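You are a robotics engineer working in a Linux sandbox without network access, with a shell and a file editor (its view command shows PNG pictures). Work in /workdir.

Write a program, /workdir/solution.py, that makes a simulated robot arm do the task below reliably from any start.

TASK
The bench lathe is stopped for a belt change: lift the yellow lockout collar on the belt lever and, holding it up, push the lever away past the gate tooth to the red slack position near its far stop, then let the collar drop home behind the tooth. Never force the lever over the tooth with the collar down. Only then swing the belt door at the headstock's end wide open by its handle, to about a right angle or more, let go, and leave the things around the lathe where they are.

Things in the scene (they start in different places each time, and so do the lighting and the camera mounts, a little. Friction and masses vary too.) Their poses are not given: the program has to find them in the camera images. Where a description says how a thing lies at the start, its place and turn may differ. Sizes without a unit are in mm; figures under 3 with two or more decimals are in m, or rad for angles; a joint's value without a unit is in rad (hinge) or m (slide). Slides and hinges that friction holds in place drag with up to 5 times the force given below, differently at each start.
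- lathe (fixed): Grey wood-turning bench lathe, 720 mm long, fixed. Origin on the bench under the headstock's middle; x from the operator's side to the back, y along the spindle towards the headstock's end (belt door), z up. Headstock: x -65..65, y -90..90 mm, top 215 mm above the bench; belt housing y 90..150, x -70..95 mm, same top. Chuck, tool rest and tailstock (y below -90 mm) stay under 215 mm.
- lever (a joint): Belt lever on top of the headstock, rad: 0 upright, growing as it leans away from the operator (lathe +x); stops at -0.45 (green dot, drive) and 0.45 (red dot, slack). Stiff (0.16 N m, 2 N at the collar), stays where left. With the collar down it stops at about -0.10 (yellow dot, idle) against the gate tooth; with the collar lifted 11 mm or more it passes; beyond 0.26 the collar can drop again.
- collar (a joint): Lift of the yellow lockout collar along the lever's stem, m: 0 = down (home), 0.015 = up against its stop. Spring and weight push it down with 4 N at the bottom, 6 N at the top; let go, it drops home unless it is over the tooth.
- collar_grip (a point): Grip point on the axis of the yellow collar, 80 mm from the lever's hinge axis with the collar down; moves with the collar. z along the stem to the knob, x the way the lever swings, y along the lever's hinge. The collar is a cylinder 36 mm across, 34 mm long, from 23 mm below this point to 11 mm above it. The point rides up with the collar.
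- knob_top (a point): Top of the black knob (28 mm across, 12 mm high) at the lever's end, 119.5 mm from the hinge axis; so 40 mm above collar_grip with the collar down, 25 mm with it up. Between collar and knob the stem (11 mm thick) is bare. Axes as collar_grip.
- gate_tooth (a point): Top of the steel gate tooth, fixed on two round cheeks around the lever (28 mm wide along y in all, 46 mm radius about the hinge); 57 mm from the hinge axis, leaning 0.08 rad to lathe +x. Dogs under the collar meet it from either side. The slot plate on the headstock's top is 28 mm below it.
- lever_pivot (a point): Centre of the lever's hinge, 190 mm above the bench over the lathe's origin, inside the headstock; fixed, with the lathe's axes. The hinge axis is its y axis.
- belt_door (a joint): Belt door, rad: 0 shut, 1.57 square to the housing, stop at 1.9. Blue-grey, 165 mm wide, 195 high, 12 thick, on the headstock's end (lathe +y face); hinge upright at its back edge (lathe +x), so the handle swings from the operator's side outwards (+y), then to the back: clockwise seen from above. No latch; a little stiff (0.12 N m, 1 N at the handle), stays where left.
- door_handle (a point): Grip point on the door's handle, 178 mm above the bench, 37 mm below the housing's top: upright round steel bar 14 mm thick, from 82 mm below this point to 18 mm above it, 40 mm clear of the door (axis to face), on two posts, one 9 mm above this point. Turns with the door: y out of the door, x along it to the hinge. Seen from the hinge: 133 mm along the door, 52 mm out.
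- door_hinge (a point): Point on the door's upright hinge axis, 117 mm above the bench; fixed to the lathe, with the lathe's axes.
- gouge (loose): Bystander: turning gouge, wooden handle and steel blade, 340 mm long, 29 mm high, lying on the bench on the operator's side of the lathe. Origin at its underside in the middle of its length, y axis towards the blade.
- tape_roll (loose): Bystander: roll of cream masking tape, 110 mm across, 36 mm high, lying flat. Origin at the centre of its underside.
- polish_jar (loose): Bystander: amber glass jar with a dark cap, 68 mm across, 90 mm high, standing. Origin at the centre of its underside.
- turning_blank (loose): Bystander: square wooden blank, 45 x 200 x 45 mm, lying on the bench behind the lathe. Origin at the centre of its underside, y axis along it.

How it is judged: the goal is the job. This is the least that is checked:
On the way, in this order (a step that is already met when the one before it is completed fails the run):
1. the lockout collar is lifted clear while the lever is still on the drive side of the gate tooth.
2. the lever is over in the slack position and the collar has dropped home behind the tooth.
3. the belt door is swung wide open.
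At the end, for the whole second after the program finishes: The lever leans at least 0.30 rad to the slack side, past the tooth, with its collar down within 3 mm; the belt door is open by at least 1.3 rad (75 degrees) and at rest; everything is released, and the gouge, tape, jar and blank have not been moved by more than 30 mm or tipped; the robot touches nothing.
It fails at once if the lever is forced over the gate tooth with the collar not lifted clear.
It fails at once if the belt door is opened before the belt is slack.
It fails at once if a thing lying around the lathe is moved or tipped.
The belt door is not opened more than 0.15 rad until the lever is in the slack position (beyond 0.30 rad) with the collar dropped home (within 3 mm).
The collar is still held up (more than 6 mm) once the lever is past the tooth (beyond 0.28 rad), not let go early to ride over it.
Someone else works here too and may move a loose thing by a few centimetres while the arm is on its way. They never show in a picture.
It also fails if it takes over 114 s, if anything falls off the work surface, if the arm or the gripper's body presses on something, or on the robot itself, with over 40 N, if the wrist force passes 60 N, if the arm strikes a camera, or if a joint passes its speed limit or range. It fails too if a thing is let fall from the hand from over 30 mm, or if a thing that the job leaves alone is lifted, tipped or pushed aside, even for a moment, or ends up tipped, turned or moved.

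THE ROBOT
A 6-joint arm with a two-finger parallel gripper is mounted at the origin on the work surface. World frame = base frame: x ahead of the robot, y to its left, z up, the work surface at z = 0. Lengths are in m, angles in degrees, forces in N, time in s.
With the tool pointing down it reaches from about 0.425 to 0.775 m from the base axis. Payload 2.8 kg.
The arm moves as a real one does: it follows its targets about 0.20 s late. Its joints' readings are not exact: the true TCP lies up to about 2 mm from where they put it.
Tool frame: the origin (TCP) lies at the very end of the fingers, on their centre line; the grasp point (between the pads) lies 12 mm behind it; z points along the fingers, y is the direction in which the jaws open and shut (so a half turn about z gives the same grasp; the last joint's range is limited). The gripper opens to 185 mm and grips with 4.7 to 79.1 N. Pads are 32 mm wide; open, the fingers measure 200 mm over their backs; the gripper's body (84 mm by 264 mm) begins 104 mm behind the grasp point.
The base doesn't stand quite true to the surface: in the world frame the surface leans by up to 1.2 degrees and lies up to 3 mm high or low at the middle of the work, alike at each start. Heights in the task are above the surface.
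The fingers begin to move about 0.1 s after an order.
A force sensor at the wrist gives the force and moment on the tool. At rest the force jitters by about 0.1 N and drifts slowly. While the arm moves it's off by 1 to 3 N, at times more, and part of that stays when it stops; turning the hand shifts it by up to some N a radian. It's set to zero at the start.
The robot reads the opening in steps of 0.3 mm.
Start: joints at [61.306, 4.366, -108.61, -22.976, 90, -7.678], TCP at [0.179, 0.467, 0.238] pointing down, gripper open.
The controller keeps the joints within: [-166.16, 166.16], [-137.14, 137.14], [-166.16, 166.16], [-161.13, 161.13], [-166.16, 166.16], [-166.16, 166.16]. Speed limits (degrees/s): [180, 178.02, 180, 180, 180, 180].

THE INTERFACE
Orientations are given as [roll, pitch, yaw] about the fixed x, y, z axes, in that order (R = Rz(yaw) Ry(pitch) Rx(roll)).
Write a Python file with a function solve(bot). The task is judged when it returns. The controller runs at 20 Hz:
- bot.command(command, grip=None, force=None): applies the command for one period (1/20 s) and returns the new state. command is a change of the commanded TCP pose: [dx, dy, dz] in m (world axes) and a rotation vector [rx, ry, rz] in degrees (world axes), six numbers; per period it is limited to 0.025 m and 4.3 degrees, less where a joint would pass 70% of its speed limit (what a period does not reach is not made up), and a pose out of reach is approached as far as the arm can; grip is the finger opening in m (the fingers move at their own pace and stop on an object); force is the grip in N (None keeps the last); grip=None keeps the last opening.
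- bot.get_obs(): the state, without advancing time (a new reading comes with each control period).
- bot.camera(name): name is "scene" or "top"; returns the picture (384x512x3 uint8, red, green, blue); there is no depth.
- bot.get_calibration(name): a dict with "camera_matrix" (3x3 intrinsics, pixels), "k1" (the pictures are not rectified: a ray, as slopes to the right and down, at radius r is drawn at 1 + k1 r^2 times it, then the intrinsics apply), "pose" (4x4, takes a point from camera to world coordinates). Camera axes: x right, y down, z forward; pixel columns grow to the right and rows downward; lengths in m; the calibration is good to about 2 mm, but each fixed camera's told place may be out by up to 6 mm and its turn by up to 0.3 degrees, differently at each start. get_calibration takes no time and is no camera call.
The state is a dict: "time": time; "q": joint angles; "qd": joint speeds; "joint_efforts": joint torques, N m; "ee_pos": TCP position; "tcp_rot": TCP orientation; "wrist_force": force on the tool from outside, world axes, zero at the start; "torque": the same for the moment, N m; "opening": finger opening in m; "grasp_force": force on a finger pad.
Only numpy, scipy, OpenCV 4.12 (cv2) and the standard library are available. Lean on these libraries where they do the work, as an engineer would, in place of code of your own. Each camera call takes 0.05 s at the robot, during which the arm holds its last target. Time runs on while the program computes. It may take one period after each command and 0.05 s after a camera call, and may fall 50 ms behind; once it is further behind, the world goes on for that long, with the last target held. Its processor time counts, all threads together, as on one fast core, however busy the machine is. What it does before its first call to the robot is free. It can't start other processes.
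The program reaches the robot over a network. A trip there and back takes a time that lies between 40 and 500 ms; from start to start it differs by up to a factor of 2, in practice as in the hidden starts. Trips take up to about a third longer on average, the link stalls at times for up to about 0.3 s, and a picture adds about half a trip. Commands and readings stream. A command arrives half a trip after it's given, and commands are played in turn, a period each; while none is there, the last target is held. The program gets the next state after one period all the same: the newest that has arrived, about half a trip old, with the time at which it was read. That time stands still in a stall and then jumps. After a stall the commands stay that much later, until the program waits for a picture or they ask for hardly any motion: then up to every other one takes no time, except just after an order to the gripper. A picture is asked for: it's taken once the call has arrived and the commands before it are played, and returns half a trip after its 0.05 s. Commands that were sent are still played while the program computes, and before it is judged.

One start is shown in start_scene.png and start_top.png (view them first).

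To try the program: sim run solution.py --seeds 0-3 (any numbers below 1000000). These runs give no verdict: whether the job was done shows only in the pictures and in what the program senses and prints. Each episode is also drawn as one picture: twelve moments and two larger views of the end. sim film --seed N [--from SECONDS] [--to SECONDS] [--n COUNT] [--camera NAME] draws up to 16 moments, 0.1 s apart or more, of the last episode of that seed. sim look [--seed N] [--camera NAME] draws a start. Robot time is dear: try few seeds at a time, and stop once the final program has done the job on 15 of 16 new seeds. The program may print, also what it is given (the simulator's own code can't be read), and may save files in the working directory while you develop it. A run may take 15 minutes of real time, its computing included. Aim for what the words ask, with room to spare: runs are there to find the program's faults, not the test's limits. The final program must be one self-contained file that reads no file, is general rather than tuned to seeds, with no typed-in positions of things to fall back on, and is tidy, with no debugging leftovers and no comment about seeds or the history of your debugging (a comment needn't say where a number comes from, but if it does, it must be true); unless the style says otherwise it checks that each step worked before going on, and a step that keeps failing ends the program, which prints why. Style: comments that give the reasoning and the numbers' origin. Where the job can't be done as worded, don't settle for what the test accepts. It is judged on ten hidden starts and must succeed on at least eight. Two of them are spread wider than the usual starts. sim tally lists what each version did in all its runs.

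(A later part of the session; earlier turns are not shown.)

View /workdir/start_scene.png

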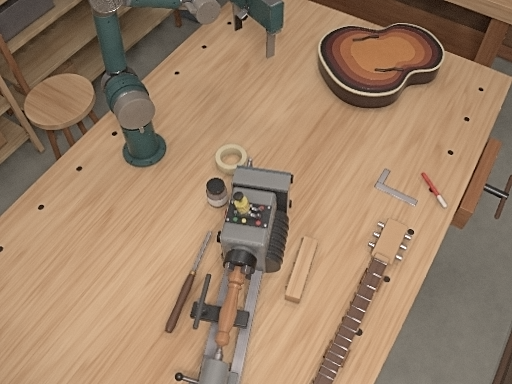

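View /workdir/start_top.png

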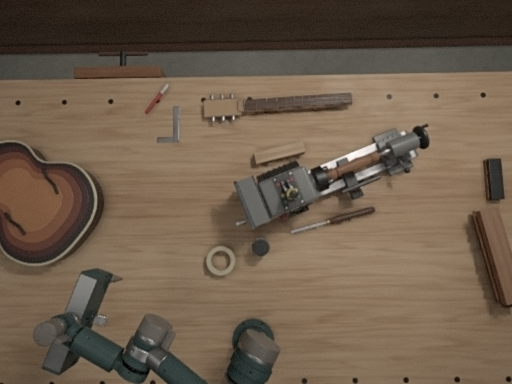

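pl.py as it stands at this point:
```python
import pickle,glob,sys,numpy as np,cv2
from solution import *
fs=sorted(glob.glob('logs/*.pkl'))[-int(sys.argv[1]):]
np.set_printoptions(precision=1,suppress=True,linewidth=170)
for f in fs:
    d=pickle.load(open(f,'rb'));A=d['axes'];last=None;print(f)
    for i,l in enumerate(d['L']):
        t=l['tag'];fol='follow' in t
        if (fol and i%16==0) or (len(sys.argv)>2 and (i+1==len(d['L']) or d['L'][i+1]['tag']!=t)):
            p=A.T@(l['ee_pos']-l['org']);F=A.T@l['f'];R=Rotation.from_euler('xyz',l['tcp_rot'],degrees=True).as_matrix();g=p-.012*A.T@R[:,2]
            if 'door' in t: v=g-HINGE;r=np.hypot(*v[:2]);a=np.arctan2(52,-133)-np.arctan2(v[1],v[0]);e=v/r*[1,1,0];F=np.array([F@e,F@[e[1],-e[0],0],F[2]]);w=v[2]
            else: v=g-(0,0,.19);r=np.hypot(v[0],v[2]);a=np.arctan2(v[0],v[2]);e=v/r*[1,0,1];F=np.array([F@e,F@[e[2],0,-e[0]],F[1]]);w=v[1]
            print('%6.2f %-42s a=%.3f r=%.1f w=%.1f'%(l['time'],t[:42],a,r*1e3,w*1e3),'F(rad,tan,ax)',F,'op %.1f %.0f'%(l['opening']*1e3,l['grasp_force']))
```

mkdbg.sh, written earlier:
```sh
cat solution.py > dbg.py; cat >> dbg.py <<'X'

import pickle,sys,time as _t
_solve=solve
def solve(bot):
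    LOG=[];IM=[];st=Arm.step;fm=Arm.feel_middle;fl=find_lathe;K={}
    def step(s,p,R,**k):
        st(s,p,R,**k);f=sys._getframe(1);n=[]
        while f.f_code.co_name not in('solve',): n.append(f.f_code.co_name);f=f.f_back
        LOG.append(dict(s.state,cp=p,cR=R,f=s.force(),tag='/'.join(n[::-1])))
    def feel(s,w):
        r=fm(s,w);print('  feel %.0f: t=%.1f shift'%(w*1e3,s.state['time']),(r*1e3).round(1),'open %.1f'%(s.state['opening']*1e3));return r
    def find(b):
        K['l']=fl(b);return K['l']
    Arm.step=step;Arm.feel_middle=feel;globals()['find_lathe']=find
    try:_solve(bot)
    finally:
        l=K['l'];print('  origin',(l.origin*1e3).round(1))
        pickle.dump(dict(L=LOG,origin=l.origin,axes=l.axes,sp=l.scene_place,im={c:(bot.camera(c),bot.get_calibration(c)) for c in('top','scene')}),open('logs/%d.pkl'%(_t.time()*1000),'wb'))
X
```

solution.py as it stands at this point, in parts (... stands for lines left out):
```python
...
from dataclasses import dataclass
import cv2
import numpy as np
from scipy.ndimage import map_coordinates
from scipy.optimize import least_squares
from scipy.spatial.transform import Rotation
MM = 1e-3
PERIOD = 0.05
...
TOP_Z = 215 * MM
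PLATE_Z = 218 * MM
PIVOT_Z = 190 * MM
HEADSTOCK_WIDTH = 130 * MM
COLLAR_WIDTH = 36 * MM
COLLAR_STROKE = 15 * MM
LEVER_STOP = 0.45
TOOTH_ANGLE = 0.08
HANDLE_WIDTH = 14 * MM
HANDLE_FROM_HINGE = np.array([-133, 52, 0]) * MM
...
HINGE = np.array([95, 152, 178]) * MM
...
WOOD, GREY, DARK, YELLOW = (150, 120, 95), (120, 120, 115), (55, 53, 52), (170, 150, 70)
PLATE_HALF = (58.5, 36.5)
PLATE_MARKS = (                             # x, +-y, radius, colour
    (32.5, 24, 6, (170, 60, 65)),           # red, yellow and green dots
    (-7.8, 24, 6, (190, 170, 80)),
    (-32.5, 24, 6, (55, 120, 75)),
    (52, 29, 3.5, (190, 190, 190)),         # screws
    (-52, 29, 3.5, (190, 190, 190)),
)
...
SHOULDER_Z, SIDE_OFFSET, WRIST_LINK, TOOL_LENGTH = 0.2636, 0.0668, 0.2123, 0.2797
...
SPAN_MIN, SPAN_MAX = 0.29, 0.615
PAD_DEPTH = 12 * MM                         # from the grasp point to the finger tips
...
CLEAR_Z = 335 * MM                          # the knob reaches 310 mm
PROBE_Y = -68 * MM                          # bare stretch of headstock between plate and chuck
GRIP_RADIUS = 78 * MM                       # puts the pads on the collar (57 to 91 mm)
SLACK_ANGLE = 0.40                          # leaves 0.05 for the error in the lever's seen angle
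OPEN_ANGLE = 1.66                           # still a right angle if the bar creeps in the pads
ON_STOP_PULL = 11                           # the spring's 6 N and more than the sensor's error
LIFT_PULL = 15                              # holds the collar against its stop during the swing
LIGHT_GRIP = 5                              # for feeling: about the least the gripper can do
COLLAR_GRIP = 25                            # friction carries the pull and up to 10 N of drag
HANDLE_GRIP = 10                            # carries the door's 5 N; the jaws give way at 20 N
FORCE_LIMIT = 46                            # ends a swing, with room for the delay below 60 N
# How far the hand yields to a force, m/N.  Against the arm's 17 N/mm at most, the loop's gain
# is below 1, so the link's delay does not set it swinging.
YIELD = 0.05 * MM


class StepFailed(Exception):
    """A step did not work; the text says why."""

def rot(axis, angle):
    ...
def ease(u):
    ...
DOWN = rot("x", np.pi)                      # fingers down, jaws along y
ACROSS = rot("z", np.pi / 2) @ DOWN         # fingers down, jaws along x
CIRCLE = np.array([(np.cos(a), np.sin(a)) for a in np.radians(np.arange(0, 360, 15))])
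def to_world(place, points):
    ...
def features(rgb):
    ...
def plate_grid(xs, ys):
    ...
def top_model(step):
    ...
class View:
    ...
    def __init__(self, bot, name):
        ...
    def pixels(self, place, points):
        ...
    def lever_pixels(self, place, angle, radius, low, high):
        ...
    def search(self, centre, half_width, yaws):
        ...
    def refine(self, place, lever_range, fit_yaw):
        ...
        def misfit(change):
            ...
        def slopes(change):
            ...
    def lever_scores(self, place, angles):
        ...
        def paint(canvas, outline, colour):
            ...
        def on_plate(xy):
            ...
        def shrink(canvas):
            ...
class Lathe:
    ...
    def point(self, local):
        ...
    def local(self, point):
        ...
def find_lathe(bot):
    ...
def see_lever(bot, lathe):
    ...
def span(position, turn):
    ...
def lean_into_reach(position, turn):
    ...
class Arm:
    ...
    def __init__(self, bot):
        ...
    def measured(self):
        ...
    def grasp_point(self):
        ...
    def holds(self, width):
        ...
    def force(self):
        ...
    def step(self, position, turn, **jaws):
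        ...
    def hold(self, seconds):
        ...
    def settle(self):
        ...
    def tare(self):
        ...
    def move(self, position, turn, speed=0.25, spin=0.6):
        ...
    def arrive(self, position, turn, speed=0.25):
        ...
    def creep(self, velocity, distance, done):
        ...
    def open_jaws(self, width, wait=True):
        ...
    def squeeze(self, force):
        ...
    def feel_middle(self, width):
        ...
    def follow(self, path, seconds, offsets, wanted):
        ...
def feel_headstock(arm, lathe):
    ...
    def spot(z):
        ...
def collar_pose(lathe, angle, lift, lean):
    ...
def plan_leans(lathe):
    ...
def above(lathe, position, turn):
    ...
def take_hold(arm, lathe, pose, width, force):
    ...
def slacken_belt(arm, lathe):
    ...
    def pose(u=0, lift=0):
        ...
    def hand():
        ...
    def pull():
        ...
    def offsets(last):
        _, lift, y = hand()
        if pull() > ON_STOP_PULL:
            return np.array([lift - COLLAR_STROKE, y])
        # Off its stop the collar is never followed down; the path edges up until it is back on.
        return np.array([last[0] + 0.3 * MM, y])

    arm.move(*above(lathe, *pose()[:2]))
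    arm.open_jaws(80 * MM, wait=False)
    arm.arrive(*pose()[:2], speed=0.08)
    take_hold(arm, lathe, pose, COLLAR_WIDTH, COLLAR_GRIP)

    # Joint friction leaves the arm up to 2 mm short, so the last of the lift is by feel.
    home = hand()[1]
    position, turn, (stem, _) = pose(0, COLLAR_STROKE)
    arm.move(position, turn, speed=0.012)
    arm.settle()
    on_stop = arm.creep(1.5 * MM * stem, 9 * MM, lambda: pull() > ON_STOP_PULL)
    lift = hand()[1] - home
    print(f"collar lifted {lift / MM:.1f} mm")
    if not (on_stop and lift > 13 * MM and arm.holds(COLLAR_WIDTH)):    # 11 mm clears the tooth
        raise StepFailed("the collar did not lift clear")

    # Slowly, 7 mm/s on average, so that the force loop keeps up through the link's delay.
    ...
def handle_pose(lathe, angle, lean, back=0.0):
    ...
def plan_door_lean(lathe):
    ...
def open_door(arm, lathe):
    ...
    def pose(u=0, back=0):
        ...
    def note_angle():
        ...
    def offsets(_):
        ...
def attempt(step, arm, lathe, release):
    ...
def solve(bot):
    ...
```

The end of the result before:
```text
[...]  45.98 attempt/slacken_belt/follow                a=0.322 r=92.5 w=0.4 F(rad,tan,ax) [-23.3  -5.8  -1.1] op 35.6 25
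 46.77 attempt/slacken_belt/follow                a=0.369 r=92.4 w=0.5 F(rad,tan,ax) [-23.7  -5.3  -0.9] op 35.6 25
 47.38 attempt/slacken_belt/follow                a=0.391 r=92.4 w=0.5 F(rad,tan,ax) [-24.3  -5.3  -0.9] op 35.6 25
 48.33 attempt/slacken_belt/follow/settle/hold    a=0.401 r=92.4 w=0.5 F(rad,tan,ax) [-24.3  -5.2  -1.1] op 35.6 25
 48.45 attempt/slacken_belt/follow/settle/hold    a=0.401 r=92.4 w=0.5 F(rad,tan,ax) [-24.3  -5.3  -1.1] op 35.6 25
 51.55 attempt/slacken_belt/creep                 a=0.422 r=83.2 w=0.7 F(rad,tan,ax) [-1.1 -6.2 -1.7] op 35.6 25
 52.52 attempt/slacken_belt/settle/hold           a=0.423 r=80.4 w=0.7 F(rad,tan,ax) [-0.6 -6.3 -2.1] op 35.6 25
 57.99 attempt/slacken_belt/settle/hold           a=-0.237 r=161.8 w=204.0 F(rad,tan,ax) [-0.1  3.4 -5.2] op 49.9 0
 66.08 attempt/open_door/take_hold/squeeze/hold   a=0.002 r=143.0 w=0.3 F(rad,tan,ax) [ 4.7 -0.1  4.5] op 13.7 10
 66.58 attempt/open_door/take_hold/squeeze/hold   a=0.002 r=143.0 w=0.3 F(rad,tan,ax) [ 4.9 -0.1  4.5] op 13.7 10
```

```bash
cd /workdir; python3 - <<'E'
s=open('solution.py').read()
def rep(a,b):
    global s
    assert s.count(a)==1,a
    s=s.replace(a,b)
rep('''        if pull() > ON_STOP_PULL:
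            return np.array([lift - COLLAR_STROKE, y])
        # Off its stop the collar is never followed down; the path edges up until it is back on.
        return np.array([last[0] + 0.3 * MM, y])
''','''        if pull() < ON_STOP_PULL:
            # Off its stop the collar is never followed down; the path edges up instead.
            return np.array([last[0] + 0.3 * MM, y])
        # Some of the shift only makes up for joint friction, so it is given up in proportion as
        # the pull grows beyond need: not at all at 13 N, fully at 23 N.
        share = np.clip((pull() - 13) / 10, 0, 1)
        return np.array([last[0] + share * (lift - COLLAR_STROKE - last[0]), y])
''')
rep("up to 2 mm short, so","up to 5 mm short, so")
rep("arm.creep(1.5 * MM * stem, 9 * MM,","arm.creep(2 * MM * stem, 14 * MM,")
open('solution.py','w').write(s)
E
sh mkdbg.sh; sim run dbg.py --seeds 115,14,1 | grep -v drawn;  python3 pl.py 3  | grep "slacken_belt\|logs"
```

```text
seed 115: ran (79.33 s, 1.52 s of it while the program computed)
  peaks (forces smoothed over 0.04 s; joint_speed as a share of its limit): {'wrist_N': 29.86, 'joint_speed': 0.39}
  printed:
    lathe at [ 0.56  -0.234], lever at -0.36 rad
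      feel 130: t=19.1 shift [3.7 1.  0. ] open 134.8
      feel 36: t=26.4 shift [ 0.3 -1.3  0. ] open 36.8
    collar lifted 15.2 mm
    lever at 0.40 rad, collar lowered 11.2 mm
    lever seen at 0.43 rad
      feel 14: t=58.1 shift [-2.7 -0.8 -0. ] open 19.3
    door at 1.66 rad
    done: belt slack, door open
      origin [ 561.3 -235.1   -5.5]
seed 14: ran (84.25 s, 1.48 s of it while the program computed)
  peaks (forces smoothed over 0.04 s; joint_speed as a share of its limit): {'wrist_N': 26.42, 'joint_speed': 0.35}
  printed:
    lathe at [ 0.619 -0.041], lever at -0.20 rad
      feel 130: t=18.7 shift [-0.2 -0.  -0. ] open 130.4
      feel 36: t=26.5 shift [ 1.5 -8.4  0. ] open 50.2
    collar lifted 15.2 mm
    lever at 0.43 rad, collar lowered 11.9 mm
    lever seen at 0.43 rad
      feel 14: t=61.5 shift [-4.  -0.7 -0. ] open 21.8
    door at 1.66 rad
    done: belt slack, door open
      origin [616.5 -49.9  -2.5]
seed 1: ran (78.67 s, 1.4 s of it while the program computed)
  peaks (forces smoothed over 0.04 s; joint_speed as a share of its limit): {'wrist_N': 36.24, 'joint_speed': 0.36}
  printed:
    lathe at [ 0.638 -0.018], lever at -0.40 rad
      feel 130: t=17.0 shift [2.1 0.7 0. ] open 132.9
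      feel 36: t=24.2 shift [ 2.6 -8.2  0. ] open 50.9
    collar lifted 15.2 mm
    lever at 0.42 rad, collar lowered 11.3 mm
    lever seen at 0.45 rad
      feel 14: t=57.7 shift [-0.2 -0.1 -0. ] open 14.4
    door at 1.66 rad
    done: belt slack, door open
      origin [642.7 -25.5  -2.1]
3 run
logs/1799224963804.pkl
 34.94 attempt/slacken_belt/follow                a=-0.376 r=93.7 w=-0.1 F(rad,tan,ax) [-15.5   8.4 -21.3] op 35.6 25
 35.74 attempt/slacken_belt/follow                a=-0.379 r=93.7 w=-0.3 F(rad,tan,ax) [-9.4  0.7 -8.4] op 35.6 25
 36.53 attempt/slacken_belt/follow                a=-0.363 r=93.0 w=-0.4 F(rad,tan,ax) [-5.8 -5.8 -6.3] op 35.6 25
 37.33 attempt/slacken_belt/follow                a=-0.308 r=93.2 w=-0.4 F(rad,tan,ax) [-5.8 -5.8 -5.1] op 35.6 25
 38.13 attempt/slacken_belt/follow                a=-0.237 r=93.4 w=-0.4 F(rad,tan,ax) [-6.1 -5.7 -4.7] op 35.6 25
 38.93 attempt/slacken_belt/follow                a=-0.156 r=93.4 w=-0.4 F(rad,tan,ax) [-7.2 -5.4 -4.9] op 35.6 25
 39.74 attempt/slacken_belt/follow                a=-0.068 r=93.3 w=-0.3 F(rad,tan,ax) [-8.4 -5.1 -4.3] op 35.6 25
 40.54 attempt/slacken_belt/follow                a=0.023 r=93.2 w=-0.3 F(rad,tan,ax) [-9.8 -5.  -3.5] op 35.6 25
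 41.34 attempt/slacken_belt/follow                a=0.112 r=93.0 w=-0.3 F(rad,tan,ax) [-11.4  -4.9  -3.1] op 35.6 25
 42.13 attempt/slacken_belt/follow                a=0.196 r=93.0 w=-0.2 F(rad,tan,ax) [-12.2  -5.2  -2.3] op 35.6 25
 42.92 attempt/slacken_belt/follow                a=0.268 r=92.9 w=-0.1 F(rad,tan,ax) [-12.5  -5.5  -1.4] op 35.6 25
 43.74 attempt/slacken_belt/follow                a=0.327 r=92.8 w=-0.1 F(rad,tan,ax) [-13.3  -5.5  -0.5] op 35.6 25
 44.52 attempt/slacken_belt/follow                a=0.365 r=92.7 w=-0.1 F(rad,tan,ax) [-13.3  -5.6   0.1] op 35.6 25
logs/1799224965525.pkl
 32.32 attempt/slacken_belt/follow                a=-0.410 r=93.5 w=-0.2 F(rad,tan,ax) [-14.2   5.8 -10.4] op 35.6 25
 33.12 attempt/slacken_belt/follow                a=-0.410 r=93.5 w=-0.4 F(rad,tan,ax) [-13.3  -1.1  -2.3] op 35.6 25
 33.92 attempt/slacken_belt/follow                a=-0.372 r=93.6 w=-0.4 F(rad,tan,ax) [-20.6  -5.2  -2.6] op 35.6 25
 34.72 attempt/slacken_belt/follow                a=-0.304 r=93.6 w=-0.4 F(rad,tan,ax) [-23.3  -7.6  -2.5] op 35.6 25
 35.51 attempt/slacken_belt/follow                a=-0.246 r=93.7 w=-0.4 F(rad,tan,ax) [-34.8  -6.3  -5.3] op 35.6 25
 36.32 attempt/slacken_belt/follow                a=-0.167 r=93.6 w=-0.4 F(rad,tan,ax) [-32.3  -6.2  -4.3] op 35.6 25
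 37.12 attempt/slacken_belt/follow                a=-0.083 r=93.5 w=-0.5 F(rad,tan,ax) [-31.7  -5.7  -3.8] op 35.6 25
 37.92 attempt/slacken_belt/follow                a=0.004 r=93.4 w=-0.5 F(rad,tan,ax) [-30.8  -5.2  -3.4] op 35.6 25
 38.73 attempt/slacken_belt/follow                a=0.092 r=93.4 w=-0.5 F(rad,tan,ax) [-30.5  -5.   -2.9] op 35.6 25
 39.52 attempt/slacken_belt/follow                a=0.173 r=93.3 w=-0.5 F(rad,tan,ax) [-30.6  -4.5  -2.7] op 35.6 25
 40.33 attempt/slacken_belt/follow                a=0.244 r=93.3 w=-0.5 F(rad,tan,ax) [-31.2  -4.1  -2.1] op 35.6 25
 41.12 attempt/slacken_belt/follow                a=0.305 r=93.2 w=-0.5 F(rad,tan,ax) [-31.   -3.8  -1.8] op 35.6 25
 41.92 attempt/slacken_belt/follow                a=0.352 r=93.2 w=-0.5 F(rad,tan,ax) [-31.7  -4.   -1.3] op 35.6 25
 42.73 attempt/slacken_belt/follow                a=0.380 r=93.2 w=-0.5 F(rad,tan,ax) [-32.1  -3.8  -1.2] op 35.6 25
logs/1799224968133.pkl
 37.22 attempt/slacken_belt/follow                a=-0.234 r=93.6 w=-0.1 F(rad,tan,ax) [-12.    4.3 -15. ] op 35.6 25
 38.01 attempt/slacken_belt/follow                a=-0.241 r=93.7 w=-0.2 F(rad,tan,ax) [-16.7   4.4 -13.1] op 35.6 25
 38.81 attempt/slacken_belt/follow                a=-0.213 r=93.7 w=-0.4 F(rad,tan,ax) [-16.1  -3.2  -3.8] op 35.6 25
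 39.61 attempt/slacken_belt/follow                a=-0.137 r=93.8 w=-0.2 F(rad,tan,ax) [-22.4  -5.   -4.1] op 35.6 25
 40.41 attempt/slacken_belt/follow                a=-0.060 r=93.7 w=-0.2 F(rad,tan,ax) [-24.2  -5.3  -2.6] op 35.6 25
 41.21 attempt/slacken_belt/follow                a=0.017 r=93.6 w=-0.1 F(rad,tan,ax) [-23.9  -5.   -2.1] op 35.6 25
 42.02 attempt/slacken_belt/follow                a=0.100 r=93.5 w=-0.0 F(rad,tan,ax) [-23.9  -5.   -1.7] op 35.6 25
 42.81 attempt/slacken_belt/follow                a=0.182 r=93.4 w=0.1 F(rad,tan,ax) [-24.3  -4.7  -1.9] op 35.6 25
 43.60 attempt/slacken_belt/follow                a=0.258 r=93.3 w=0.2 F(rad,tan,ax) [-24.4  -4.4  -1.6] op 35.6 25
 44.41 attempt/slacken_belt/follow                a=0.324 r=93.2 w=0.3 F(rad,tan,ax) [-25.4  -4.4  -1.4] op 35.6 25
 45.21 attempt/slacken_belt/follow                a=0.372 r=93.1 w=0.3 F(rad,tan,ax) [-25.6  -4.4  -1.2] op 35.6 25
 46.67 attempt/slacken_belt/follow/settle/hold    a=0.400 r=93.1 w=0.4 F(rad,tan,ax) [-26.1  -3.8  -1.3] op 35.6 25
```

```bash
cd /workdir; sed -i 's/^FORCE_LIMIT = 46  .*/FORCE_LIMIT = 50                            # ends a swing short of the wrist'"'"'s limit of 60 N/' solution.py; python3 -m pyflakes solution.py 2>/dev/null; awk 'length>101' solution.py; for r in 200-203 204-207 208-211 212-215; do sim run solution.py --seeds $r | grep -v "printed\|drawn" | sed 's/peaks (.*): //' | tr -s ' \n' ' ' | sed 's/seed /\nseed /g'; done
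python3 -c "
import cv2,glob,numpy as np
fs=sorted(glob.glob('pics/film_*_2[01]?.png'),key=lambda f:f[-7:])
T=[]
for f in fs:
    im=cv2.imread(f);a=cv2.resize(im[0:225,0:300],(600,450),interpolation=cv2.INTER_CUBIC)[110:400,170:470];b=im[675:,600:][110:400,170:470]
    t=np.hstack([a,b]);cv2.putText(t,f[-7:-4],(5,20),0,.7,(0,0,255),2);T.append(t)
for k in(0,1):cv2.imwrite(f'z{k}.png',cv2.resize(np.vstack([np.hstack(T[8*k+2*i:8*k+2*i+2]) for i in range(4)]),None,fx=1.4,fy=1.4,interpolation=cv2.INTER_CUBIC))
"
```

View /workdir/z0.png

View /workdir/z1.png

```text
            return np.stack([misfit(change + d) - misfit(change - d) for d in np.eye(3) * 0.1], -1) / 0.2

seed 200: ran (78.1 s, 1.5 s of it while the program computed) {'wrist_N': 30.64, 'joint_speed': 0.37} lathe at [ 0.556 -0.175], lever at -0.39 rad collar lifted 15.2 mm lever at 0.39 rad, collar lowered 11.1 mm lever seen at 0.41 rad door at 1.65 rad done: belt slack, door open 
seed 201: ran (78.98 s, 1.46 s of it while the program computed) {'wrist_N': 34.91, 'joint_speed': 0.34} lathe at [ 0.594 -0.127], lever at -0.45 rad collar lifted 15.1 mm lever at 0.42 rad, collar lowered 11.2 mm lever seen at 0.45 rad door at 1.66 rad done: belt slack, door open 
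seed 202: ran (82.63 s, 1.59 s of it while the program computed) {'wrist_N': 32.42, 'joint_speed': 0.38} lathe at [ 0.452 -0.132], lever at -0.27 rad collar lifted 15.2 mm lever at 0.41 rad, collar lowered 12.1 mm lever seen at 0.43 rad door at 1.65 rad done: belt slack, door open 
seed 203: ran (85.63 s, 1.59 s of it while the program computed) {'wrist_N': 27.87, 'joint_speed': 0.35} lathe at [ 0.525 -0.166], lever at -0.42 rad collar lifted 15.3 mm lever at 0.39 rad, collar lowered 12.4 mm lever seen at 0.41 rad door at 1.66 rad done: belt slack, door open 4 run 
seed 204: ran (77.17 s, 1.83 s of it while the program computed) {'wrist_N': 32.58, 'joint_speed': 0.36} lathe at [ 0.53 -0.021], lever at -0.33 rad collar lifted 15.4 mm lever at 0.40 rad, collar lowered 11.5 mm lever seen at 0.45 rad door at 1.65 rad done: belt slack, door open 
seed 205: ran (82.04 s, 1.8 s of it while the program computed) {'wrist_N': 36.25, 'joint_speed': 0.35} lathe at [ 0.615 -0.045], lever at -0.37 rad collar lifted 15.2 mm lever at 0.42 rad, collar lowered 11.9 mm lever seen at 0.45 rad door at 1.66 rad done: belt slack, door open 
seed 206: ran (78.72 s, 1.82 s of it while the program computed) {'wrist_N': 24.05, 'joint_speed': 0.37} lathe at [ 0.542 -0.101], lever at -0.31 rad collar lifted 15.3 mm lever at 0.41 rad, collar lowered 11.5 mm lever seen at 0.45 rad door at 1.65 rad done: belt slack, door open 
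seed 207: ran (83.57 s, 1.49 s of it while the program computed) {'wrist_N': 36.2, 'joint_speed': 0.36} lathe at [ 0.488 -0.224], lever at -0.45 rad collar lifted 15.2 mm lever at 0.42 rad, collar lowered 12.0 mm lever seen at 0.43 rad door at 1.65 rad done: belt slack, door open 4 run 
seed 208: ran (79.28 s, 1.66 s of it while the program computed) {'wrist_N': 31.43, 'joint_speed': 0.35} lathe at [ 0.51 -0.089], lever at -0.17 rad collar lifted 15.2 mm lever at 0.39 rad, collar lowered 11.9 mm lever seen at 0.41 rad door at 1.66 rad done: belt slack, door open 
seed 209: ran (80.14 s, 1.56 s of it while the program computed) {'wrist_N': 25.34, 'joint_speed': 0.4} lathe at [ 0.569 -0.086], lever at -0.32 rad collar lifted 15.2 mm lever at 0.41 rad, collar lowered 11.6 mm lever seen at 0.43 rad door at 1.66 rad done: belt slack, door open 
seed 210: ran (80.66 s, 1.68 s of it while the program computed) {'wrist_N': 33.73, 'joint_speed': 0.35} lathe at [ 0.504 -0.166], lever at -0.34 rad collar lifted 15.3 mm lever at 0.42 rad, collar lowered 11.7 mm lever seen at 0.45 rad door at 1.66 rad done: belt slack, door open 
seed 211: ran (83.19 s, 1.49 s of it while the program computed) {'wrist_N': 27.81, 'joint_speed': 0.39} lathe at [ 0.547 -0.231], lever at -0.41 rad collar lifted 15.2 mm lever at 0.40 rad, collar lowered 11.6 mm lever seen at 0.43 rad door at 1.66 rad done: belt slack, door open 4 run 
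seed 212: ran (85.53 s, 1.52 s of it while the program computed) {'wrist_N': 26.54, 'joint_speed': 0.39} lathe at [ 0.499 -0.187], lever at -0.40 rad collar lifted 15.3 mm lever at 0.41 rad, collar lowered 12.4 mm lever seen at 0.45 rad door at 1.65 rad done: belt slack, door open 
seed 213: ran (78.64 s, 1.47 s of it while the program computed) {'wrist_N': 27.76, 'joint_speed': 0.4} lathe at [0.485 0.007], lever at -0.21 rad collar lifted 15.3 mm lever at 0.40 rad, collar lowered 11.9 mm lever seen at 0.43 rad door at 1.65 rad done: belt slack, door open 
seed 214: ran (79.04 s, 1.57 s of it while the program computed) {'wrist_N': 35.69, 'joint_speed': 0.41} lathe at [ 0.586 -0.199], lever at -0.21 rad collar lifted 15.2 mm lever at 0.41 rad, collar lowered 11.5 mm lever seen at 0.45 rad door at 1.66 rad done: belt slack, door open 
seed 215: ran (83.43 s, 1.52 s of it while the program computed) {'wrist_N': 36.97, 'joint_speed': 0.37} lathe at [ 0.539 -0.277], lever at -0.45 rad collar lifted 15.1 mm lever at 0.39 rad, collar lowered 11.6 mm lever seen at 0.39 rad door at 1.65 rad done: belt slack, door open 4 run
```

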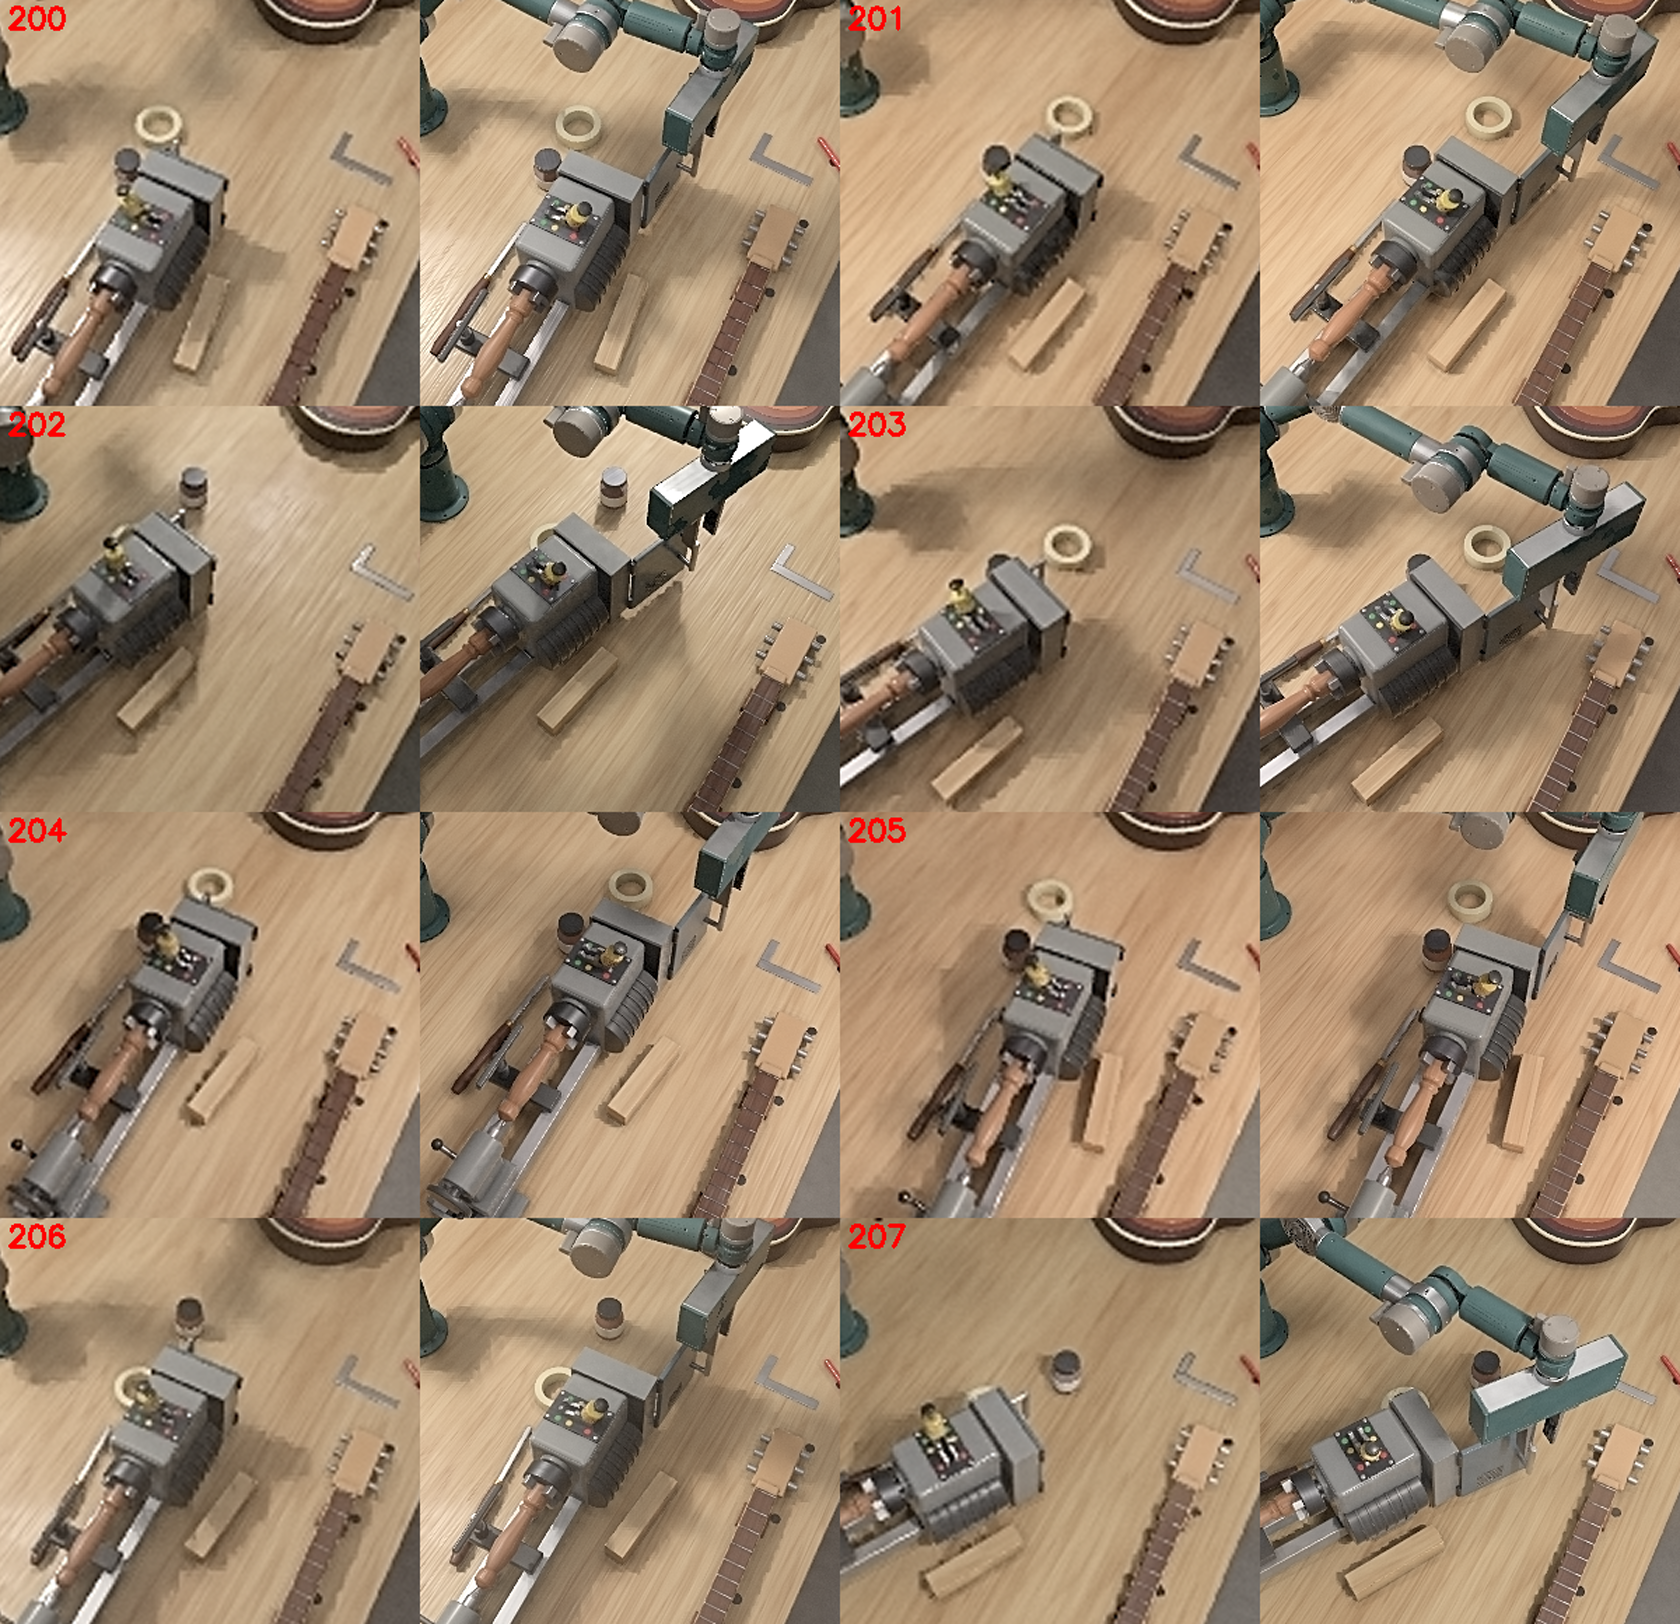

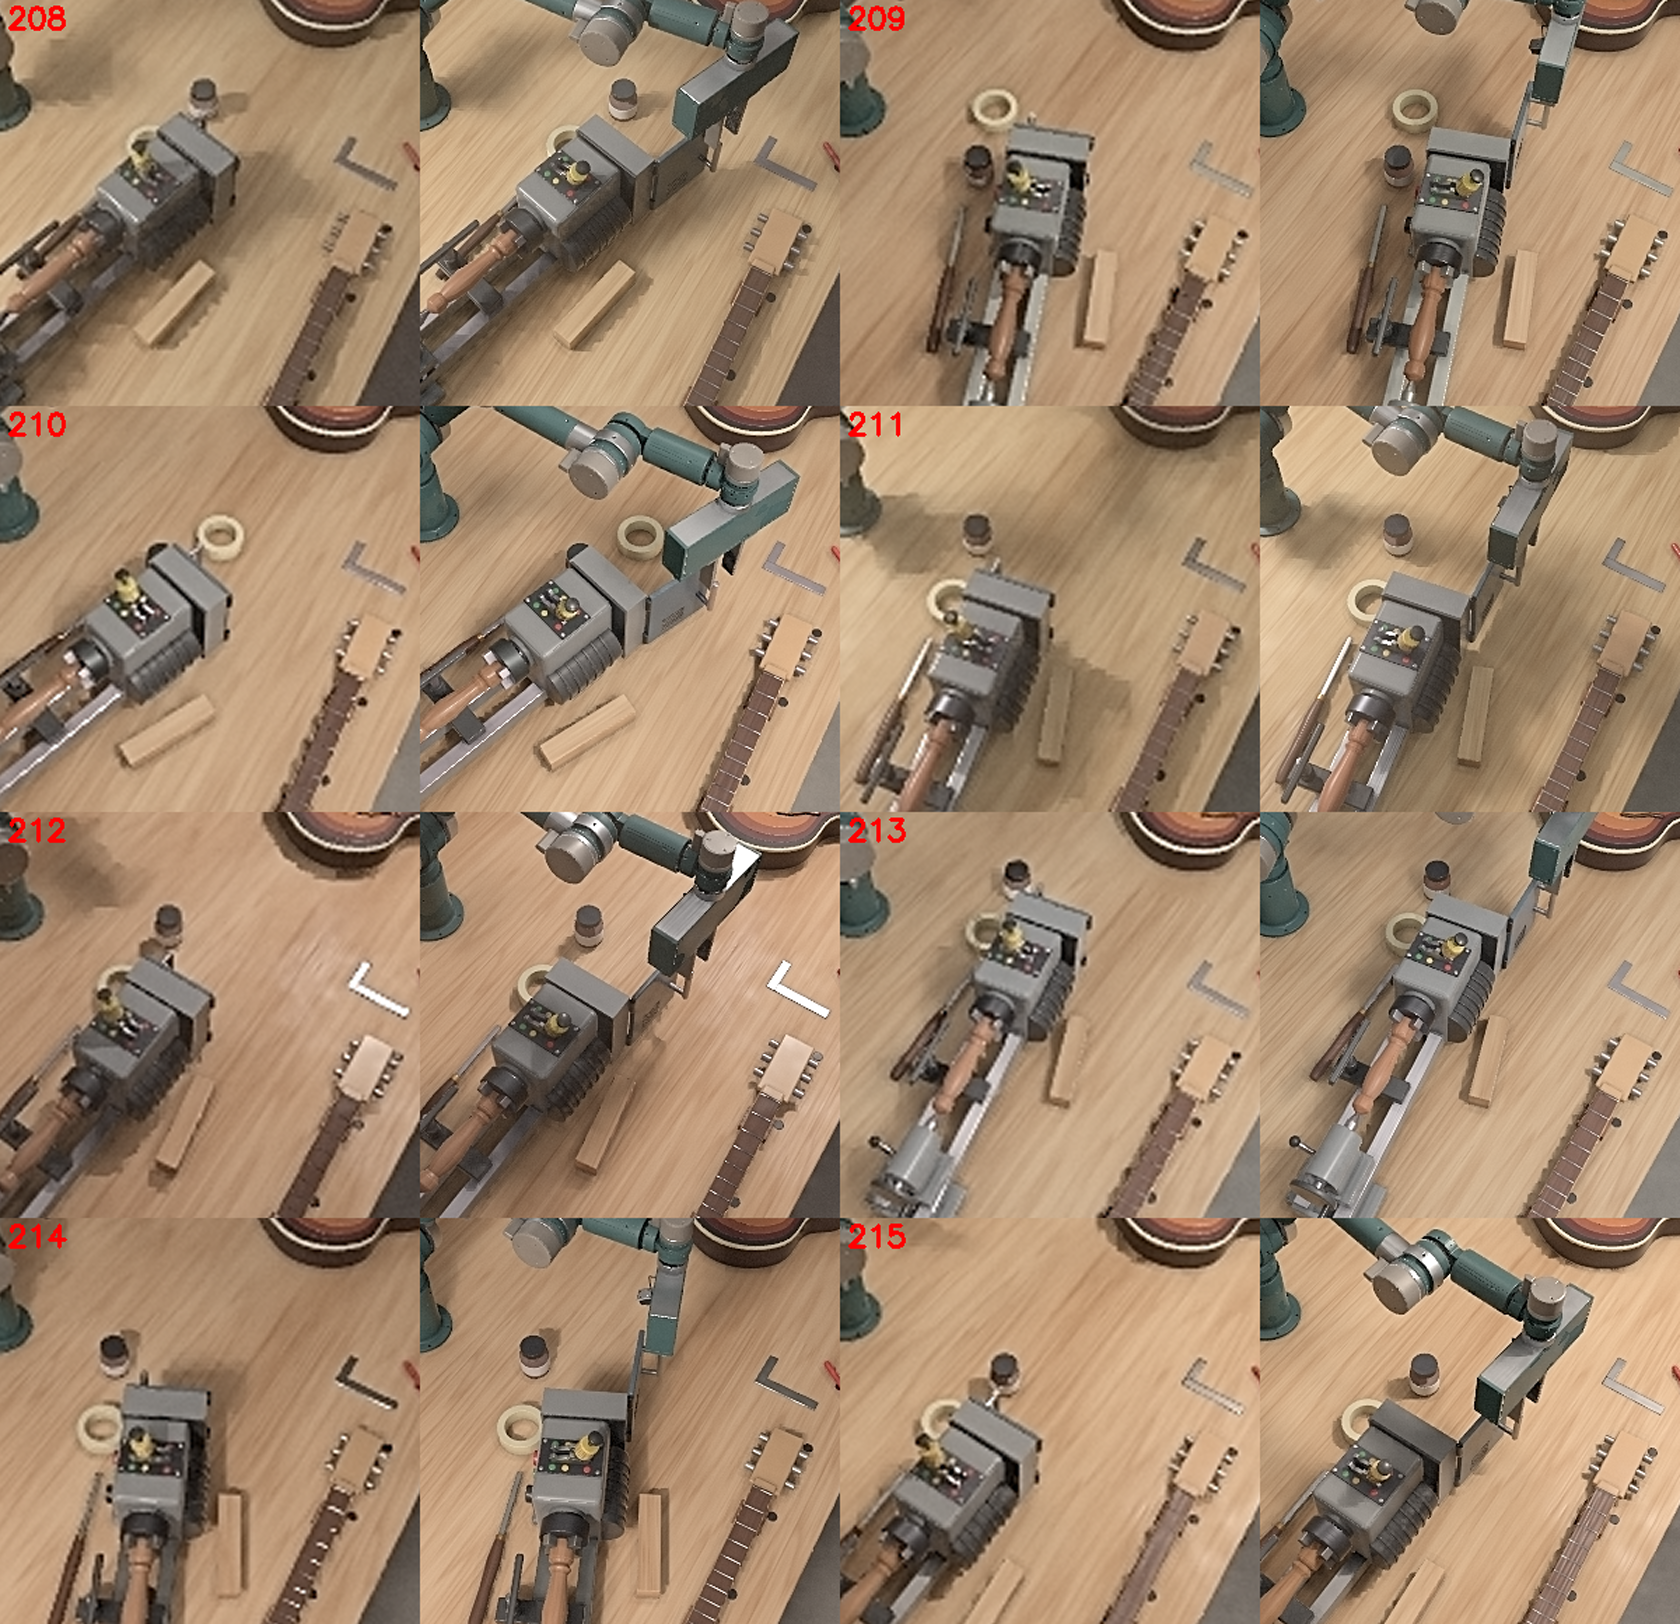

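```bash
cd /workdir; sim tally | tail -20; cp solution.py tested.py; python3 - <<'E'
import ast
s=open('solution.py').read()
a="Against the arm's 17 N/mm at most, the loop's gain\n# is below 1,"
assert a in s
t=s.replace(a,"Against the 10 to 17 N/mm measured, the loop's gain\n# is below 1,")
open('solution.py','w').write(t);print(ast.dump(ast.parse(s))==ast.dump(ast.parse(t)))
E
grep -n -i "seed\|pickle\|open(" solution.py; tail -95 solution.py | head -45
```

```text
versions 1-2: 26 runs
version 3, ex1.py: 1 runs, on seeds 4; peak wrist force 34 N, highest fall 0 mm, largest shift of a thing to be left alone 0 mm
version 4, dbg.py: 1 runs, on seeds 1; peak wrist force 34 N, highest fall 0 mm, largest shift of a thing to be left alone 0 mm
version 5, dbg.py: 1 runs, on seeds 1; peak wrist force 33 N, highest fall 0 mm, largest shift of a thing to be left alone 0 mm
version 6, dbg.py: 4 runs, on seeds 0,8,14,19; peak wrist force 32 N, highest fall 0 mm, largest shift of a thing to be left alone 0 mm
version 7, far.py: 1 runs, on seeds 19; peak wrist force 33 N, highest fall 0 mm, largest shift of a thing to be left alone 0 mm
version 8, flip.py: 1 runs, on seeds 22; peak wrist force 40 N, highest fall 0 mm, largest shift of a thing to be left alone 0 mm
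version 9, solution.py: 16 runs, on seeds 100-115; peak wrist force 32 N, highest fall 0 mm, largest shift of a thing to be left alone 0 mm
version 10, dbg.py: 1 runs, on seeds 115; peak wrist force 35 N, highest fall 0 mm, largest shift of a thing to be left alone 0 mm
version 11, dbg.py: 2 runs, on seeds 14,115; peak wrist force 28 N, highest fall 0 mm, largest shift of a thing to be left alone 0 mm
version 12, dbg.py: 3 runs, on seeds 8,14,115; peak wrist force 30 N, highest fall 0 mm, largest shift of a thing to be left alone 0 mm
version 13, dbg.py: 3 runs, on seeds 1,14,115; peak wrist force 36 N, highest fall 0 mm, largest shift of a thing to be left alone 0 mm
version 14, solution.py as it stands: 16 runs, on seeds 200-215; peak wrist force 37 N, highest fall 0 mm, largest shift of a thing to be left alone 0 mm
True
    print(f"lever at {lathe.lever:.2f} rad, collar lowered {(top - lift) / MM:.1f} mm")
    if top - lift < 8 * MM:
        raise StepFailed("the collar did not come down behind the tooth")
    arm.open_jaws(70 * MM)
    arm.move(*above(lathe, lathe.origin, lathe.axes @ DOWN), speed=0.08)

    # A second opinion before the door is touched, from over the handle, where the hand is out of
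    # the camera's way.  Coarser than the touch, it only has to tell the side of the tooth.
    arm.open_jaws(50 * MM, wait=False)
    arm.move(*above(lathe, *handle_pose(lathe, 0, plan_door_lean(lathe))[:2]))
    arm.settle()
    seen = see_lever(arm.bot, lathe)
    print(f"lever seen at {seen:.2f} rad")
    if seen < TOOTH_ANGLE:
        lathe.lever = seen
        raise StepFailed("the lever is not in the slack position")


def handle_pose(lathe, angle, lean, back=0.0):
    """TCP pose on the handle (or `back` from it along the fingers), jaws along the door so that
    the post lies between them; and the directions in which the handle can't give way."""
    door = lathe.axes @ rot("z", -angle)
    turn = door @ rot("x", lean) @ ACROSS
    arm_of_door = door @ HANDLE_FROM_HINGE
    position = lathe.point(HINGE) + arm_of_door + (PAD_DEPTH - back) * turn[:, 2]
    return position, turn, np.array([arm_of_door / np.linalg.norm(arm_of_door), (0, 0, 1)])


def plan_door_lean(lathe):
    """The least lean over the door that keeps the whole swing in reach.  At 0.35 rad the fingers
    still pass 10 mm from the door's top edge: 40 - 16 (half a pad) - 37 tan 0.35."""
    for lean in np.arange(0, 0.351, 0.025):
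        if all(span(*handle_pose(lathe, angle, lean)[:2]) < SPAN_MAX
               for angle in np.linspace(0, OPEN_ANGLE, 8)):
            break
    return lean


def open_door(arm, lathe):
    """Take the handle from above and walk it round the hinge, turning the hand with the door."""
    start, lean = lathe.door, plan_door_lean(lathe)

    def pose(u=0, back=0):
        return handle_pose(lathe, start + u * (OPEN_ANGLE - start), lean, back)
```

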